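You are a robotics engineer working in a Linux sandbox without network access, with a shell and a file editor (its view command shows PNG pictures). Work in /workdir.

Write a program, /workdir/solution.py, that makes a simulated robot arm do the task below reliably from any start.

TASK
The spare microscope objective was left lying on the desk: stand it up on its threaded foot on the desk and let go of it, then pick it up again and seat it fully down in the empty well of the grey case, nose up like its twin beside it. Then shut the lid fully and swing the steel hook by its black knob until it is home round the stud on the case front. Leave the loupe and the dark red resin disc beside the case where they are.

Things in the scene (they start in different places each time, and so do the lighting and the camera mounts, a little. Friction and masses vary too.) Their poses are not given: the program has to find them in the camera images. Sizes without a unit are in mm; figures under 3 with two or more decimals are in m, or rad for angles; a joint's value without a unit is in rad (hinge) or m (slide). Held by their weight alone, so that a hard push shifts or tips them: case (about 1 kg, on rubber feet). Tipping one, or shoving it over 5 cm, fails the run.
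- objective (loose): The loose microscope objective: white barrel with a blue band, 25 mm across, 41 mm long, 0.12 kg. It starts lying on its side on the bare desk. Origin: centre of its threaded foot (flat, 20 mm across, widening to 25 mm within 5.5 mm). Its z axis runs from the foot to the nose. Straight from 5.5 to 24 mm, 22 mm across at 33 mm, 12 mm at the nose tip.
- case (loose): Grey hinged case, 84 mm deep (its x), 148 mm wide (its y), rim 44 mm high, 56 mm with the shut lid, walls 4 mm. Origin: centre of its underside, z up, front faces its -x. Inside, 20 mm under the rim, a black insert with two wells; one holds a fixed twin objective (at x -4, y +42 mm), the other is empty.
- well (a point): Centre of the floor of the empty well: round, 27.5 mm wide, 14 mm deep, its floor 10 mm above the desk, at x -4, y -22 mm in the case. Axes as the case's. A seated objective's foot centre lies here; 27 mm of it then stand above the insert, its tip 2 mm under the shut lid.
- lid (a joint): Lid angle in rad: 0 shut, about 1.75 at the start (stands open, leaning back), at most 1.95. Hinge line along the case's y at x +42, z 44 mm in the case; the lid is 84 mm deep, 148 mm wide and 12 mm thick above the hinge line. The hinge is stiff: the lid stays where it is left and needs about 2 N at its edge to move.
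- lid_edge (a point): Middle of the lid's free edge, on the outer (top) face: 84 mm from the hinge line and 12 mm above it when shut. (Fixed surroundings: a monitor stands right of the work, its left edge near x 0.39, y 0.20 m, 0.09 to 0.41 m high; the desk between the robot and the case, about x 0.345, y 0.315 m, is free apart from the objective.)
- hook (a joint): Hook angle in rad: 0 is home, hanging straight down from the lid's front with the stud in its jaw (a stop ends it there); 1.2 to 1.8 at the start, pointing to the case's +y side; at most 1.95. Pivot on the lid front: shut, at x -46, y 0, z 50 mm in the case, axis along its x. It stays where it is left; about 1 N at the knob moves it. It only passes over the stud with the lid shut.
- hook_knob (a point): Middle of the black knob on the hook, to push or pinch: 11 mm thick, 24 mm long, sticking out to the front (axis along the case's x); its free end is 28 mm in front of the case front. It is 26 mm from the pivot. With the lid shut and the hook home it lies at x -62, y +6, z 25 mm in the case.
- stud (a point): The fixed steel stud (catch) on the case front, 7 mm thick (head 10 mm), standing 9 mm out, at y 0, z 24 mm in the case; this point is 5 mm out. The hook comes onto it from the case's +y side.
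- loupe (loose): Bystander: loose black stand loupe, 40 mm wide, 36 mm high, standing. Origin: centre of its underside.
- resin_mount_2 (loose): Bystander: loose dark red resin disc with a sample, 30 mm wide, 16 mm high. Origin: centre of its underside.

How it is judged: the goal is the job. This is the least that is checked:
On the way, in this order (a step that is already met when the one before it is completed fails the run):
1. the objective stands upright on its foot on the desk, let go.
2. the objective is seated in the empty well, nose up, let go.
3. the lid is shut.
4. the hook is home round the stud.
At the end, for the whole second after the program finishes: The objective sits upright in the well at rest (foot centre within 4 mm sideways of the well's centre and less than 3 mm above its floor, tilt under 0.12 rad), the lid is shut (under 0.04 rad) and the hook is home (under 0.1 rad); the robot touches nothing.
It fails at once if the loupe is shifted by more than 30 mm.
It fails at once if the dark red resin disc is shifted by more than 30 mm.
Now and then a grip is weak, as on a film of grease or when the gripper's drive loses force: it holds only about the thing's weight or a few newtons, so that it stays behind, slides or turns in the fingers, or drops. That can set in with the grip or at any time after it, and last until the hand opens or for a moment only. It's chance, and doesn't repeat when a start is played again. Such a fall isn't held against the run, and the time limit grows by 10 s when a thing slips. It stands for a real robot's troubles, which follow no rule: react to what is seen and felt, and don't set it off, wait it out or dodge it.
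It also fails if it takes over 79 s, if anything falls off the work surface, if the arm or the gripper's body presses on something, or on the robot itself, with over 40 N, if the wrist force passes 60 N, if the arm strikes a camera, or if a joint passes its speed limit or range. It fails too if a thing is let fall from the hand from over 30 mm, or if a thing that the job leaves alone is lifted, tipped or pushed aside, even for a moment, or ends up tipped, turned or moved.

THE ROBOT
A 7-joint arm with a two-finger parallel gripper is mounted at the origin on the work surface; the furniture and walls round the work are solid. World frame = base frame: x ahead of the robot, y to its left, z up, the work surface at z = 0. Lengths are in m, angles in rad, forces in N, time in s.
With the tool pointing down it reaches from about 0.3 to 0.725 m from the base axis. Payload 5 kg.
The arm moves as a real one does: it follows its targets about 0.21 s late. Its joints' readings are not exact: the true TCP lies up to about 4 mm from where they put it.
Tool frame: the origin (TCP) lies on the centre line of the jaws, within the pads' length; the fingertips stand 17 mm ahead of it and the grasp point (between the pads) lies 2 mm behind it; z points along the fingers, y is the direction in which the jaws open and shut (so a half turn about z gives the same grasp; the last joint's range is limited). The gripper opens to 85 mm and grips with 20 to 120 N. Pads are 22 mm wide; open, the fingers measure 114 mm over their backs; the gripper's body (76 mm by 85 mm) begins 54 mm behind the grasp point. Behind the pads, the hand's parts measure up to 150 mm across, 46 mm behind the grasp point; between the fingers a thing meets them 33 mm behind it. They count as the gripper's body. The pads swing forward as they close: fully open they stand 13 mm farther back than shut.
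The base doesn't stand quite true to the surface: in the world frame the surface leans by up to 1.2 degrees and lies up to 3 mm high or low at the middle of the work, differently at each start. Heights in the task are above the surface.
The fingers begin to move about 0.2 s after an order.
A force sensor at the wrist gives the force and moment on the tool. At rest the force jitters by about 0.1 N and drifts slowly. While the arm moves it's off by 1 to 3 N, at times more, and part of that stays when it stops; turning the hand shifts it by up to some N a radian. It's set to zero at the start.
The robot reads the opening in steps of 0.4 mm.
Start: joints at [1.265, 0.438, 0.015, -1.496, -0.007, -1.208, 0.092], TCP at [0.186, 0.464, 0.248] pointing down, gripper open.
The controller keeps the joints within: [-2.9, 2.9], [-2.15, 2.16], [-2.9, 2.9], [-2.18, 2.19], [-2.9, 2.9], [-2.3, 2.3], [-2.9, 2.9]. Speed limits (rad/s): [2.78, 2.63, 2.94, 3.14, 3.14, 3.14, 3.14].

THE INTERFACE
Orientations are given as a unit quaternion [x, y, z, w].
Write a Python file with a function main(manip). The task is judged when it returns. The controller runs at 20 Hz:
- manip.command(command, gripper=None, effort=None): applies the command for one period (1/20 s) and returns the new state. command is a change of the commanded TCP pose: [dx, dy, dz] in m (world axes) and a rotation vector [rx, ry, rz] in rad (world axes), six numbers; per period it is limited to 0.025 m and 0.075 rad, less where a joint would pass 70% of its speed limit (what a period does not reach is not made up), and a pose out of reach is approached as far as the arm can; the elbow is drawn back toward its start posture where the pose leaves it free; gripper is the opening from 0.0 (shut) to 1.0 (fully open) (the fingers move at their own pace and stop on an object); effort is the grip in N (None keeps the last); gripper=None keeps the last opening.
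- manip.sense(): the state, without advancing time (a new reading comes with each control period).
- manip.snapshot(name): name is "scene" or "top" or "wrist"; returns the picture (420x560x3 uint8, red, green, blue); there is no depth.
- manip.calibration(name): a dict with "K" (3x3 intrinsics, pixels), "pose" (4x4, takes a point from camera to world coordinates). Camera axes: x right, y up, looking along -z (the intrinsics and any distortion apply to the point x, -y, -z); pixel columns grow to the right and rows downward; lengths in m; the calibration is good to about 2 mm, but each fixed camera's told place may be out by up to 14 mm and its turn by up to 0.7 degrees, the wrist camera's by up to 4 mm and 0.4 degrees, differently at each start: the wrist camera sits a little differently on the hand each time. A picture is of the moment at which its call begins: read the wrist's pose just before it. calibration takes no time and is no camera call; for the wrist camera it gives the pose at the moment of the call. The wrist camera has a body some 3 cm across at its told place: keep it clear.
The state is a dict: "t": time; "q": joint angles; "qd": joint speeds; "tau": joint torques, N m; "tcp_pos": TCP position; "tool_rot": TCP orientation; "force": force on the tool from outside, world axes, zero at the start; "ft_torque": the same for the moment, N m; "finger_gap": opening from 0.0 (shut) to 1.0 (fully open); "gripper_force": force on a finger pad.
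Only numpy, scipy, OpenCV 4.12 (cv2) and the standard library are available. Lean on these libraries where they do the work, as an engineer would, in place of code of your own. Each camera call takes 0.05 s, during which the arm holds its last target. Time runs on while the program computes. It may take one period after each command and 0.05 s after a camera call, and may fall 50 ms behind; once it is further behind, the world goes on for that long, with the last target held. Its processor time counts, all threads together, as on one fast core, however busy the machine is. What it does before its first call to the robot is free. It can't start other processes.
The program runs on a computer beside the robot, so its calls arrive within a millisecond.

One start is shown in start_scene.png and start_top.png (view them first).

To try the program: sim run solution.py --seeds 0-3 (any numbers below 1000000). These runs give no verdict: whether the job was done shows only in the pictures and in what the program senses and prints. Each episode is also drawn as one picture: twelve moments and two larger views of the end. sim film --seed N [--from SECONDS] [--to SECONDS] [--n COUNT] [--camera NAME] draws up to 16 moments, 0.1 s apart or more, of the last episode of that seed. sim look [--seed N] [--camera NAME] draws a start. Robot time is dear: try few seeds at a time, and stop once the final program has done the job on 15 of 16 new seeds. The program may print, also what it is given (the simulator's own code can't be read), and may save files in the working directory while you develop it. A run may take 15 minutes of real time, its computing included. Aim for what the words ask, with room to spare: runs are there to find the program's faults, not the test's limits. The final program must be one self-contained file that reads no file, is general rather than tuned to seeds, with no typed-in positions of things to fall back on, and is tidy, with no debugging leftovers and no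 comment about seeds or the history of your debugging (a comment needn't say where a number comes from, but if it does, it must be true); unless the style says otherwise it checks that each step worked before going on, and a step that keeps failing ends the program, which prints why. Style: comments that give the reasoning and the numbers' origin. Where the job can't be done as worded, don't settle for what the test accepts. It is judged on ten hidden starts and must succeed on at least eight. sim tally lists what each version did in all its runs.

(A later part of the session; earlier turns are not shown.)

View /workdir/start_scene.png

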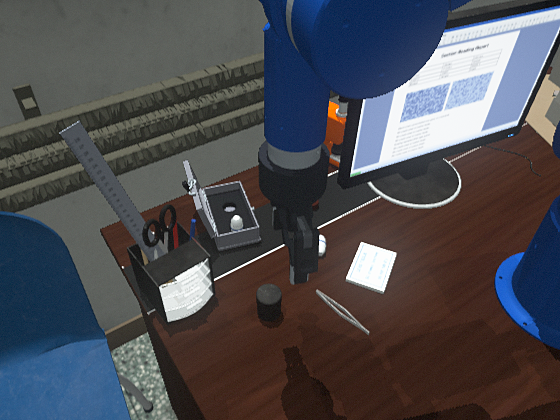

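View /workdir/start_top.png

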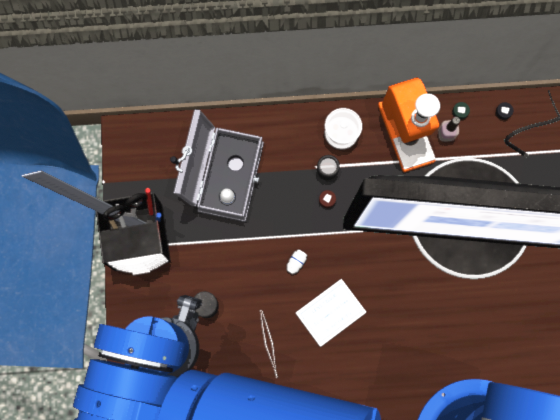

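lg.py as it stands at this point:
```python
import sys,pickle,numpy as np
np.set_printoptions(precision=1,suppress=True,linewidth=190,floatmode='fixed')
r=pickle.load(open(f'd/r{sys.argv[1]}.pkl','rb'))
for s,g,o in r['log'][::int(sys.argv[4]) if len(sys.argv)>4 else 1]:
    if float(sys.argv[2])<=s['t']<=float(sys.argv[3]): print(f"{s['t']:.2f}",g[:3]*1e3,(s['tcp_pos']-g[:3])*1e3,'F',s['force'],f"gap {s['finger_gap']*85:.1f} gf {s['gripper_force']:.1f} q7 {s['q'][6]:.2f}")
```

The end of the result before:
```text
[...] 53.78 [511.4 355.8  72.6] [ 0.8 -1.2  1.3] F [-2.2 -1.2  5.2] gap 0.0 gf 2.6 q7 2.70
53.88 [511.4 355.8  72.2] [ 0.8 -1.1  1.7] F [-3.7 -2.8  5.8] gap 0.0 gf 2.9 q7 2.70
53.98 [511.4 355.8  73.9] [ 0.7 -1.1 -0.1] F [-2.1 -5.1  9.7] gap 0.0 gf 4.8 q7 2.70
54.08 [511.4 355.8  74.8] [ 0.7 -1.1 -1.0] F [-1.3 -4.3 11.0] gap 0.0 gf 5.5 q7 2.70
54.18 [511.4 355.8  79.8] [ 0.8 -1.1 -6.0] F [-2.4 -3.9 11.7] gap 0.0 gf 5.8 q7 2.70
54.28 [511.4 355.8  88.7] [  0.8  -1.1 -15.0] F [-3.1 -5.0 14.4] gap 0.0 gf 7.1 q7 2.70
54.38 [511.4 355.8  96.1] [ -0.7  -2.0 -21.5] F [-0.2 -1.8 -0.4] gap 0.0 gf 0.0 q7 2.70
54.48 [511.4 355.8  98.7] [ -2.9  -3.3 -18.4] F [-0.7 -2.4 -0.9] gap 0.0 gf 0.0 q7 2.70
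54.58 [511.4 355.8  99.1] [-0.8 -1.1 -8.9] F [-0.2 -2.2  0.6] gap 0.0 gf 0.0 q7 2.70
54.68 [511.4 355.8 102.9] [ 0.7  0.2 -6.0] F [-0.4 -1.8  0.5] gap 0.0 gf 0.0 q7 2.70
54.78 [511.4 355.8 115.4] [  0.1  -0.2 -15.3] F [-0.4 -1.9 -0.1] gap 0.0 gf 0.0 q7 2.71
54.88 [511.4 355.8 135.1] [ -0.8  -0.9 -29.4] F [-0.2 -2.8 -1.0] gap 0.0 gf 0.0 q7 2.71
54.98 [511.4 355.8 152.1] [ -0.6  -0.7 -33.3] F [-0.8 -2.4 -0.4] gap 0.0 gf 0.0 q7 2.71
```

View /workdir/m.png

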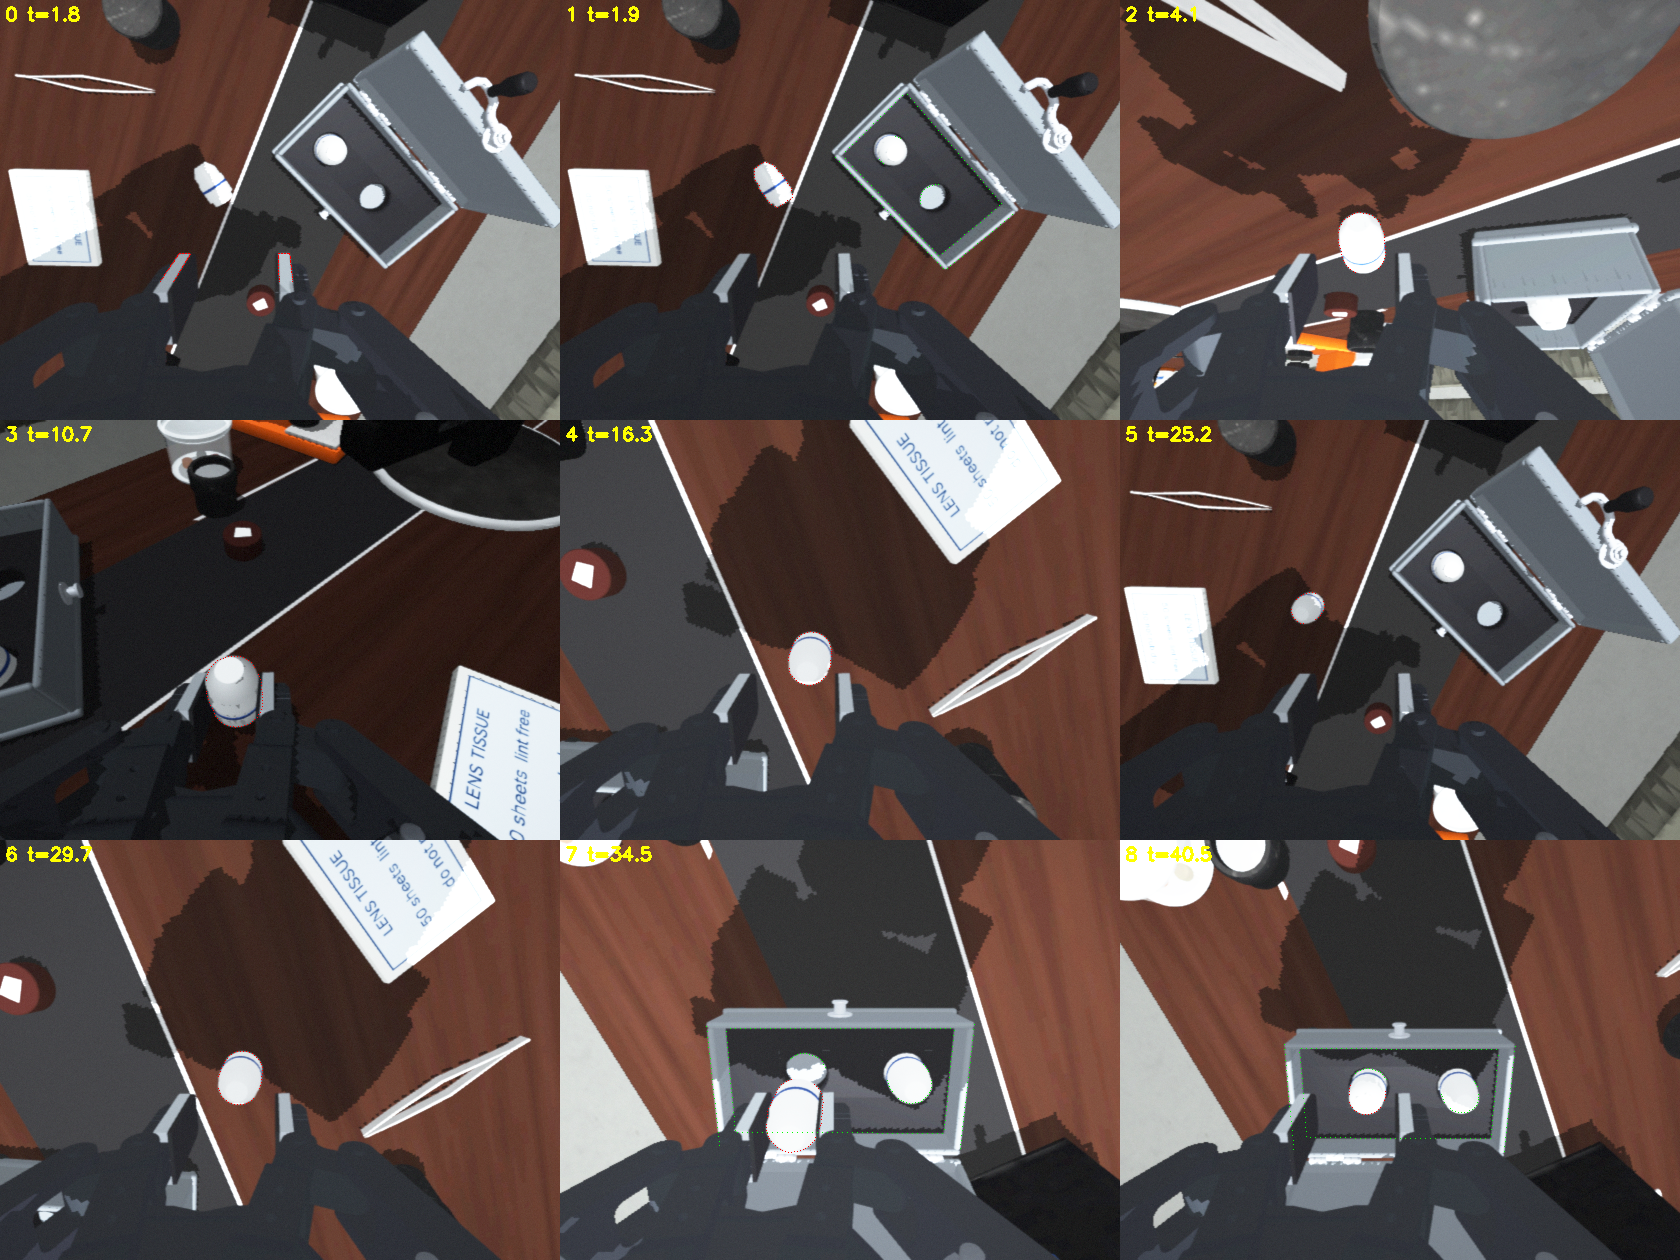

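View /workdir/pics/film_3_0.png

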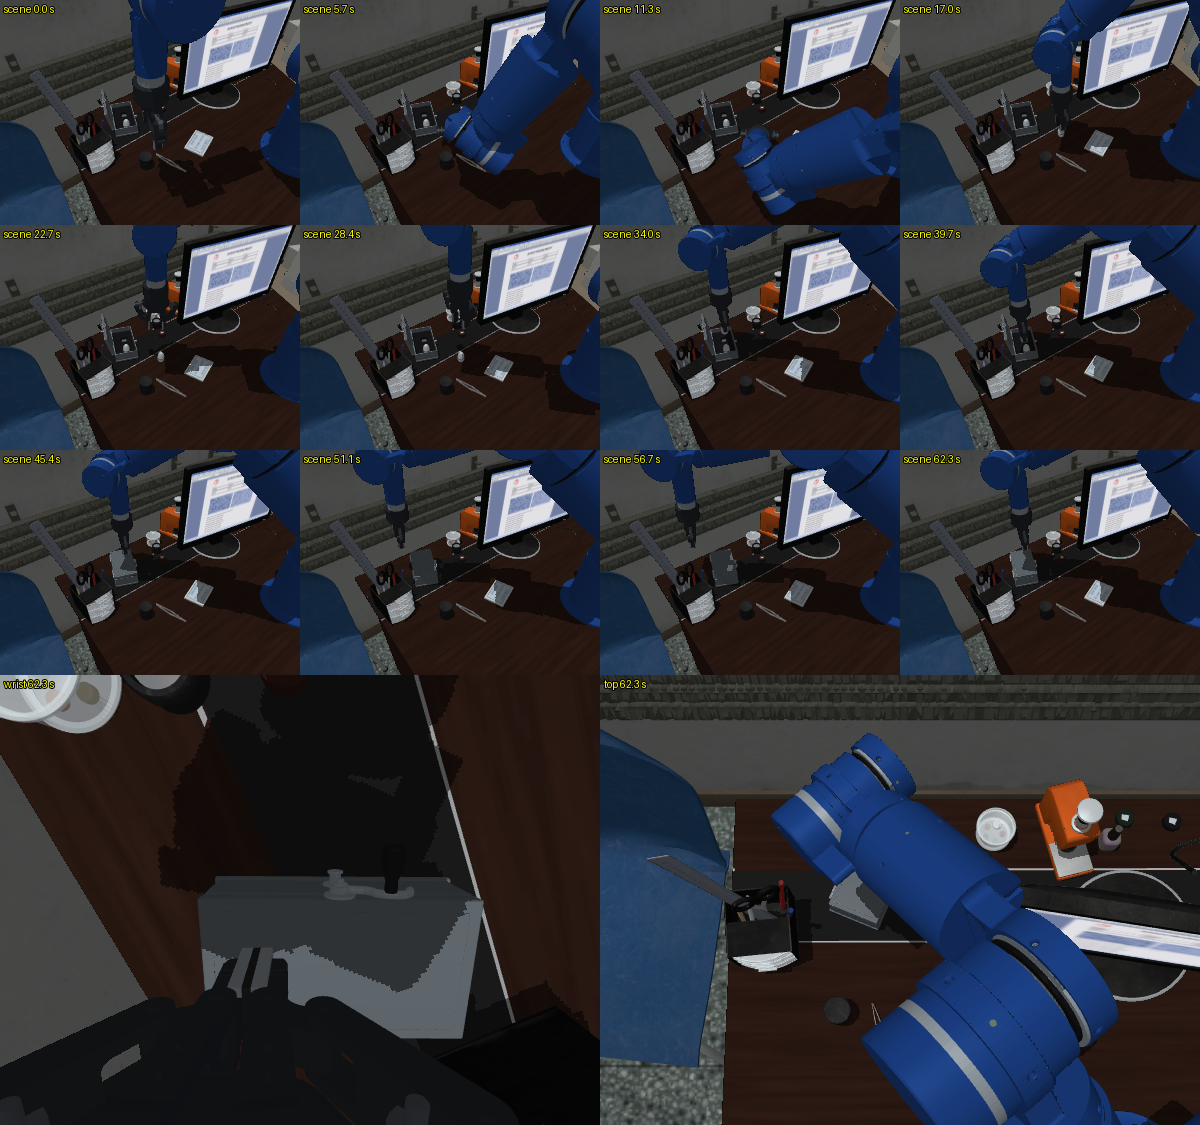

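```bash
cd /workdir; python3 lg.py 2 30.8 32.2; python3 lg.py 2 35.2 39.8 2;  python3 lg.py 2 5.5 7 2; python3 lg.py 2 11.2 13.8 2; cat > z.py <<'E'
import sys,pickle,solution as S,numpy as np,cv2
np.set_printoptions(precision=1,suppress=True,linewidth=170)
def load(n): return pickle.load(open(f'd/r{n}.pkl','rb'))
def view(s): return S.View(s['image'],s['K'],s['tool'],s['camera'],s['gap'])
def zoom(v,uv,f=6,size=(110,110),c=None):
    c=uv.mean(0) if c is None else c;x0=int(np.clip(c[0]-size[0]/2,0,560-size[0]));y0=int(np.clip(c[1]-size[1]/2,0,420-size[1]))
    im=cv2.resize(v.image[y0:y0+size[1],x0:x0+size[0],::-1],None,fx=f,fy=f,interpolation=cv2.INTER_CUBIC)
    for p in uv: cv2.circle(im,tuple((((p-[x0,y0])+.5)*f).astype(int)),2,(0,0,255),-1)
    return im
E
python3 - <<'E'
from z import *
r=load(2);ims=[]
for k,n,T,q,h in r['fits']:
    if k in(3,7,8) and 'obj' in n:
        v=view(r['shots'][k]);ims.append(zoom(v,v.project(S.apply(T,getattr(S,n)(v,T)[:,:3]))))
    if k==8 and 'case' in n: C=T
for P in (S.WELL,S.TWIN):
    T,q=S.fit_objective(v,C@S.frame(P),S.sunk_objective_edges,(4,2,2));print((S.apply(np.linalg.inv(C),T[:3,3])-P)*1e3,q)
cv2.imwrite('m.png',np.hstack(ims))
E
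```

View /workdir/m.png

```text
30.83 [338.3 313.1  34.2] [-0.2  0.1  2.8] F [-0.0 -1.9 -0.0] gap 37.1 gf 0.0 q7 2.56
30.88 [338.3 313.1  34.2] [-0.0  0.1  2.0] F [-0.4 -2.0  0.1] gap 37.1 gf 0.0 q7 2.56
30.93 [338.3 313.1  34.2] [0.1 0.2 1.5] F [-0.4 -2.1  0.3] gap 37.1 gf 0.0 q7 2.56
30.98 [338.3 313.1  34.2] [0.1 0.2 1.1] F [-0.4 -2.1  0.3] gap 37.1 gf 0.0 q7 2.56
31.03 [338.3 313.1  34.2] [0.1 0.1 0.7] F [-0.4 -2.1  0.1] gap 37.1 gf 0.0 q7 2.56
31.08 [338.3 313.1  34.2] [-0.0  0.0  0.3] F [-0.3 -2.1  0.2] gap 37.1 gf 0.0 q7 2.56
31.13 [338.3 313.1  34.2] [-0.1 -0.1 -0.1] F [-0.3 -2.2  0.2] gap 37.1 gf 0.0 q7 2.57
31.18 [338.3 313.1  34.2] [-0.3 -0.3 -0.4] F [-0.3 -2.0  0.3] gap 37.1 gf 0.0 q7 2.57
31.23 [338.3 313.1  34.2] [-0.4 -0.4 -0.8] F [-0.1 -1.7  0.1] gap 37.1 gf 0.0 q7 2.57
31.28 [338.3 313.1  34.2] [-0.5 -0.6 -1.1] F [-0.3 -1.7 -0.0] gap 37.1 gf 0.0 q7 2.57
31.33 [338.3 313.1  34.2] [-0.6 -0.8 -1.5] F [-0.3 -2.0  0.3] gap 37.1 gf 0.0 q7 2.57
31.38 [338.3 313.1  34.2] [-0.7 -0.9 -1.8] F [-0.3 -2.0  0.0] gap 37.1 gf 0.0 q7 2.58
31.43 [338.3 313.1  34.2] [-0.8 -1.1 -2.0] F [-0.3 -2.1  0.0] gap 37.1 gf 0.0 q7 2.58
31.48 [338.3 313.1  34.2] [-0.8 -1.0 -1.8] F [-0.5 -2.0  0.3] gap 37.1 gf 0.0 q7 2.58
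31.53 [338.3 313.1  34.2] [-0.6 -0.7 -1.4] F [-0.1 -2.0  0.4] gap 37.1 gf 0.0 q7 2.58
31.58 [338.3 313.1  34.2] [-0.4 -0.4 -0.8] F [-0.5 -2.0  0.0] gap 37.1 gf 0.0 q7 2.58
31.63 [338.3 313.1  34.2] [-0.1 -0.1 -0.3] F [-0.3 -1.8  0.3] gap 37.1 gf 0.0 q7 2.58
31.68 [338.3 313.1  34.2] [0.0 0.1 0.1] F [-0.3 -1.8  0.2] gap 37.1 gf 0.0 q7 2.59
31.73 [338.3 313.1  34.2] [0.1 0.2 0.4] F [-0.2 -1.8  0.4] gap 37.1 gf 0.0 q7 2.59
31.78 [338.3 313.1  34.2] [0.2 0.3 0.5] F [-0.2 -1.9  0.1] gap 37.1 gf 0.0 q7 2.59
31.83 [338.3 313.1  34.2] [0.2 0.3 0.5] F [-0.3 -2.0  0.1] gap 37.1 gf 0.0 q7 2.59
31.88 [338.3 313.1  34.2] [0.1 0.3 0.5] F [-0.3 -2.0  0.0] gap 37.1 gf 0.0 q7 2.59
31.93 [338.3 313.1  34.2] [0.1 0.2 0.4] F [-0.4 -2.0  0.1] gap 37.1 gf 0.0 q7 2.59
31.98 [338.3 313.1  34.2] [0.1 0.2 0.4] F [-0.3 -2.0  0.1] gap 37.1 gf 0.0 q7 2.60
32.03 [338.3 313.1  34.2] [0.1 0.2 0.4] F [-0.3 -2.0  0.0] gap 31.2 gf 0.0 q7 2.60
32.08 [338.3 313.1  34.2] [0.1 0.2 0.4] F [-0.3 -2.0  1.9] gap 23.8 gf 4.1 q7 2.60
32.13 [338.3 313.1  34.2] [0.2 0.2 0.6] F [-2.0 -2.2  5.1] gap 22.6 gf 29.1 q7 2.60
32.18 [338.3 313.1  34.2] [0.1 0.2 0.6] F [ 0.0 -1.8 -0.4] gap 22.6 gf 29.4 q7 2.60
35.28 [499.8 374.8  62.0] [-0.3 -0.1  9.4] F [-1.0 -2.1 -0.9] gap 22.6 gf 29.5 q7 2.70
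35.38 [499.8 374.8  61.6] [-0.5 -0.3  4.2] F [-0.2 -1.9 -1.5] gap 22.6 gf 29.5 q7 2.70
35.48 [499.8 374.8  61.6] [-0.3 -0.1  1.8] F [-0.6 -2.3 -1.3] gap 22.6 gf 29.5 q7 2.70
35.58 [499.8 374.8  61.6] [0.1 0.2 1.2] F [-0.2 -2.2 -1.2] gap 22.6 gf 29.5 q7 2.70
35.68 [499.8 374.8  61.6] [0.2 0.3 0.9] F [-0.4 -2.2 -1.4] gap 22.6 gf 29.5 q7 2.70
35.78 [499.8 374.8  61.6] [0.1 0.3 0.6] F [-0.3 -2.1 -1.2] gap 22.6 gf 29.5 q7 2.70
35.88 [499.8 374.8  61.6] [0.1 0.2 0.4] F [-0.6 -2.2 -1.2] gap 22.6 gf 29.5 q7 2.70
35.98 [499.8 374.8  61.2] [0.0 0.2 0.5] F [-0.4 -2.1 -1.1] gap 22.6 gf 29.5 q7 2.70
36.08 [499.8 374.8  60.4] [0.0 0.2 1.1] F [-0.5 -2.0 -1.0] gap 22.6 gf 29.5 q7 2.71
36.18 [499.8 374.8  59.6] [0.1 0.2 1.6] F [-0.5 -2.1 -1.1] gap 22.6 gf 29.5 q7 2.71
36.28 [499.8 374.8  58.8] [0.2 0.3 2.1] F [-0.5 -2.1 -1.2] gap 22.6 gf 29.5 q7 2.71
36.38 [499.8 374.8  58.0] [0.4 0.5 2.6] F [-0.5 -2.0 -1.3] gap 22.6 gf 29.5 q7 2.71
36.48 [499.8 374.8  57.2] [0.5 0.6 3.1] F [-0.3 -2.1 -1.2] gap 22.6 gf 29.5 q7 2.71
36.58 [499.8 374.8  56.4] [0.5 0.6 3.1] F [-0.4 -1.9 -1.0] gap 22.6 gf 29.5 q7 2.71
36.68 [499.8 374.8  55.6] [0.3 0.4 2.4] F [-0.4 -2.1 -1.5] gap 22.6 gf 29.5 q7 2.71
36.78 [499.8 374.8  54.8] [0.1 0.2 2.0] F [-0.5 -1.9 -1.3] gap 22.6 gf 29.5 q7 2.71
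36.88 [499.8 374.8  54.0] [0.1 0.3 1.9] F [-0.5 -1.9 -1.2] gap 22.6 gf 29.5 q7 2.71
36.98 [499.8 374.8  53.2] [0.2 0.3 2.1] F [-0.2 -1.9 -1.1] gap 22.6 gf 29.5 q7 2.71
37.08 [499.8 374.8  52.4] [0.2 0.3 2.1] F [-0.4 -2.2 -1.2] gap 22.6 gf 29.5 q7 2.71
37.18 [499.8 374.8  51.6] [0.2 0.3 2.1] F [-0.4 -2.1 -1.1] gap 22.6 gf 29.5 q7 2.71
37.28 [499.8 374.8  50.8] [0.2 0.3 2.1] F [-0.3 -2.1 -1.3] gap 22.6 gf 29.5 q7 2.71
37.38 [499.8 374.8  50.0] [0.2 0.3 2.1] F [-0.3 -2.2 -1.0] gap 22.6 gf 29.5 q7 2.71
37.48 [499.8 374.8  49.2] [0.2 0.3 2.1] F [-0.4 -2.2 -1.3] gap 22.6 gf 29.5 q7 2.71
37.58 [499.8 374.8  48.5] [0.2 0.3 2.1] F [-0.3 -2.1 -1.4] gap 22.6 gf 29.5 q7 2.71
37.68 [499.8 374.8  48.1] [0.2 0.3 1.7] F [-0.4 -2.1 -1.2] gap 22.6 gf 29.5 q7 2.71
37.78 [499.8 374.8  48.1] [0.1 0.3 1.0] F [-0.4 -2.1 -1.1] gap 22.6 gf 29.5 q7 2.71
37.88 [499.8 374.8  47.9] [0.1 0.2 0.8] F [-0.6 -2.1 -1.1] gap 22.6 gf 29.5 q7 2.72
37.98 [499.8 374.8  47.5] [0.2 0.3 1.1] F [-0.3 -2.1 -1.2] gap 22.6 gf 29.5 q7 2.72
38.08 [499.8 374.8  47.1] [0.2 0.3 1.4] F [-0.5 -2.0 -1.1] gap 22.6 gf 29.5 q7 2.72
38.18 [499.8 374.8  46.7] [0.3 0.4 1.6] F [-0.5 -2.1 -1.1] gap 22.6 gf 29.5 q7 2.72
38.28 [499.8 374.8  46.3] [0.3 0.4 1.8] F [-0.4 -1.9 -1.1] gap 22.6 gf 29.5 q7 2.72
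38.38 [499.8 374.8  45.9] [0.2 0.3 1.3] F [-0.3 -2.3 -1.0] gap 22.6 gf 29.5 q7 2.72
38.48 [499.8 374.8  45.5] [0.0 0.2 0.9] F [-0.4 -1.9 -1.2] gap 22.6 gf 29.5 q7 2.72
38.58 [499.8 374.8  45.1] [0.0 0.2 1.0] F [-0.4 -2.0 -1.2] gap 22.6 gf 29.5 q7 2.72
38.68 [499.8 374.8  44.7] [0.1 0.3 1.2] F [-0.2 -2.0 -1.3] gap 22.6 gf 29.5 q7 2.72
38.78 [499.8 374.8  44.3] [0.2 0.3 1.3] F [-0.2 -2.0 -1.1] gap 22.6 gf 29.5 q7 2.72
38.88 [499.8 374.8  43.9] [0.2 0.3 1.3] F [-0.5 -2.1 -1.2] gap 22.6 gf 29.5 q7 2.72
38.98 [499.8 374.8  43.5] [0.2 0.3 1.4] F [-1.6 -1.8  6.8] gap 22.6 gf 30.2 q7 2.72
39.08 [499.8 374.8  44.9] [ 0.3  0.3 -0.0] F [-2.3 -2.4  8.6] gap 22.6 gf 30.4 q7 2.72
39.18 [499.8 374.8  44.9] [ 0.3  0.4 -0.0] F [-2.9 -2.5  9.9] gap 22.6 gf 30.5 q7 2.72
39.28 [499.8 374.8  44.9] [ 0.4  0.4 -0.1] F [-0.3 -1.9  0.5] gap 28.5 gf 0.0 q7 2.72
39.38 [499.8 374.8  44.9] [ 0.3  0.4 -0.2] F [-0.1 -1.8  0.3] gap 37.1 gf 0.0 q7 2.72
39.48 [499.8 374.8  44.9] [-0.1  0.1 -0.6] F [-0.6 -2.0  0.2] gap 37.1 gf 0.0 q7 2.72
39.58 [499.6 374.6  46.0] [-0.1  0.3 -1.8] F [-0.4 -1.9  0.2] gap 37.1 gf 0.0 q7 2.72
39.68 [498.9 372.9  52.7] [ 0.7  1.9 -8.5] F [-0.3 -1.8  0.3] gap 37.1 gf 0.0 q7 2.72
39.78 [497.4 369.3  67.4] [  1.9   4.9 -22.9] F [-0.7 -2.3 -0.7] gap 37.1 gf 0.0 q7 2.72
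5.58 [351.4 329.3  24.5] [ 1.5 -2.1  0.7] F [-1.0 -0.7 -0.6] gap 37.1 gf 0.0 q7 -0.66
5.67 [351.4 329.3  24.5] [ 0.7 -2.1  0.5] F [-0.7 -0.7 -0.5] gap 37.1 gf 0.0 q7 -0.66
5.78 [351.4 329.3  24.5] [-0.0 -2.1  0.3] F [-0.9 -0.8 -0.5] gap 37.1 gf 0.0 q7 -0.66
5.88 [351.4 329.3  24.5] [-0.2 -1.8  0.3] F [-0.8 -1.0 -0.5] gap 37.1 gf 0.0 q7 -0.67
5.97 [351.4 329.3  24.5] [ 0.0 -0.6  0.5] F [-0.8 -0.8 -0.5] gap 37.1 gf 0.0 q7 -0.67
6.08 [351.4 329.3  24.5] [ 0.1 -0.1  0.5] F [-0.9 -0.7 -0.6] gap 37.1 gf 0.0 q7 -0.67
6.17 [351.4 329.3  24.5] [ 0.1 -0.1  0.5] F [-0.9 -0.7 -0.7] gap 37.1 gf 0.0 q7 -0.67
6.28 [351.4 329.3  24.5] [0.1 0.0 0.5] F [-1.0 -0.7 -0.7] gap 37.1 gf 0.0 q7 -0.67
6.38 [351.4 329.3  24.5] [0.1 0.1 0.5] F [-1.9 -2.0  1.0] gap 23.8 gf 3.6 q7 -0.68
6.47 [351.4 329.3  24.5] [0.2 0.1 0.7] F [-1.0 -0.5 -1.6] gap 22.6 gf 29.4 q7 -0.68
6.58 [351.3 329.3  24.6] [0.2 0.0 0.6] F [-1.8 -1.2  2.2] gap 22.6 gf 29.8 q7 -0.68
6.67 [351.0 329.6  26.0] [ 0.6 -0.2 -0.8] F [-1.3 -1.5  0.8] gap 22.6 gf 29.7 q7 -0.68
6.78 [350.0 330.3  30.5] [ 1.3 -0.6 -5.3] F [-0.9 -0.8 -2.1] gap 22.6 gf 29.4 q7 -0.68
6.88 [348.2 331.6  38.1] [  2.2  -1.5 -12.9] F [ 0.1 -1.3  1.4] gap 22.6 gf 29.6 q7 -0.69
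6.97 [346.5 332.9  45.7] [  2.7  -3.2 -17.5] F [-0.9 -1.0 -2.4] gap 22.6 gf 29.4 q7 -0.70
11.22 [332.3 320.2  32.5] [ 0.4 -0.6  7.3] F [ 0.5 -1.1 -0.5] gap 22.6 gf 29.4 q7 2.20
11.32 [332.2 320.2  32.1] [ 0.2 -0.1  4.0] F [-0.1 -1.4 -0.5] gap 22.6 gf 29.4 q7 2.22
11.43 [332.2 320.2  32.1] [ 0.2 -0.6  1.4] F [ 0.5 -1.8 -1.2] gap 22.6 gf 29.4 q7 2.23
11.53 [332.2 320.2  32.1] [ 0.2 -0.7  0.6] F [ 0.4 -1.5 -0.7] gap 22.6 gf 29.4 q7 2.24
11.62 [332.2 320.2  31.7] [ 0.3 -0.1  1.1] F [ 0.4 -1.4 -0.2] gap 22.6 gf 29.4 q7 2.26
11.72 [332.2 320.2  31.3] [0.3 0.4 1.5] F [ 0.5 -1.4 -0.2] gap 22.6 gf 29.5 q7 2.27
11.82 [332.2 320.2  30.9] [0.2 0.6 1.4] F [ 0.4 -1.4 -0.3] gap 22.6 gf 29.5 q7 2.28
11.93 [332.2 320.2  30.5] [0.2 0.6 1.2] F [ 0.7 -1.5 -0.4] gap 22.6 gf 29.5 q7 2.29
12.03 [332.2 320.2  30.1] [0.3 0.7 1.0] F [ 0.6 -1.5 -0.6] gap 22.6 gf 29.5 q7 2.30
12.12 [332.2 320.2  29.7] [0.3 0.9 0.9] F [ 0.7 -1.5 -0.5] gap 22.6 gf 29.5 q7 2.31
12.22 [332.2 320.2  29.3] [0.4 1.1 0.8] F [ 0.5 -1.3 -0.4] gap 22.6 gf 29.5 q7 2.32
12.32 [332.2 320.2  28.9] [0.4 1.3 0.7] F [ 0.5 -1.2 -0.5] gap 22.6 gf 29.5 q7 2.33
12.43 [332.2 320.2  28.5] [0.4 1.5 0.5] F [ 0.4 -1.1 -0.5] gap 22.6 gf 29.5 q7 2.34
12.53 [332.2 320.2  28.1] [0.3 1.2 0.7] F [ 0.4 -1.0 -0.4] gap 22.6 gf 29.5 q7 2.35
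12.62 [332.2 320.2  27.7] [0.3 0.8 0.9] F [ 0.5 -1.3 -0.4] gap 22.6 gf 29.4 q7 2.36
12.72 [332.2 320.2  27.3] [0.3 0.6 1.2] F [ 0.2 -0.7  2.0] gap 22.6 gf 29.7 q7 2.37
12.82 [332.2 320.2  28.6] [ 0.4  0.5 -0.0] F [ 0.3 -0.4  3.0] gap 22.6 gf 29.8 q7 2.37
12.93 [332.2 320.2  28.6] [0.3 0.4 0.0] F [ 0.7 -1.3  0.2] gap 22.6 gf 29.5 q7 2.38
13.03 [332.2 320.2  28.6] [0.1 0.3 0.2] F [ 0.6 -1.5  1.0] gap 28.5 gf 0.0 q7 2.39
13.12 [332.2 320.2  28.6] [0.1 0.3 0.5] F [ 0.6 -1.3  1.1] gap 37.1 gf 0.0 q7 2.39
13.22 [332.2 320.2  28.6] [0.2 0.3 0.5] F [ 0.5 -1.4  1.0] gap 37.1 gf 0.0 q7 2.40
13.32 [331.5 320.8  29.3] [ 0.9 -0.4 -0.2] F [ 0.6 -1.4  0.8] gap 37.1 gf 0.0 q7 2.41
13.43 [327.6 324.5  33.8] [ 4.5 -4.0 -4.3] F [ 0.8 -1.2  1.0] gap 37.1 gf 0.0 q7 2.41
13.53 [319.5 332.0  42.9] [ 10.8 -11.1 -11.2] F [ 0.4 -0.8  0.3] gap 37.1 gf 0.0 q7 2.42
13.62 [311.3 339.5  52.0] [ 15.1 -18.9 -14.9] F [ 0.3 -2.2 -0.0] gap 37.1 gf 0.0 q7 2.42
13.72 [307.4 343.1  56.4] [ 13.0 -15.8 -11.7] F [-0.2 -1.3  0.8] gap 37.1 gf 0.0 q7 2.42
[-0.2  0.1  3.1] 1.0
[-0.4 -0.5  2.2] 1.0
```

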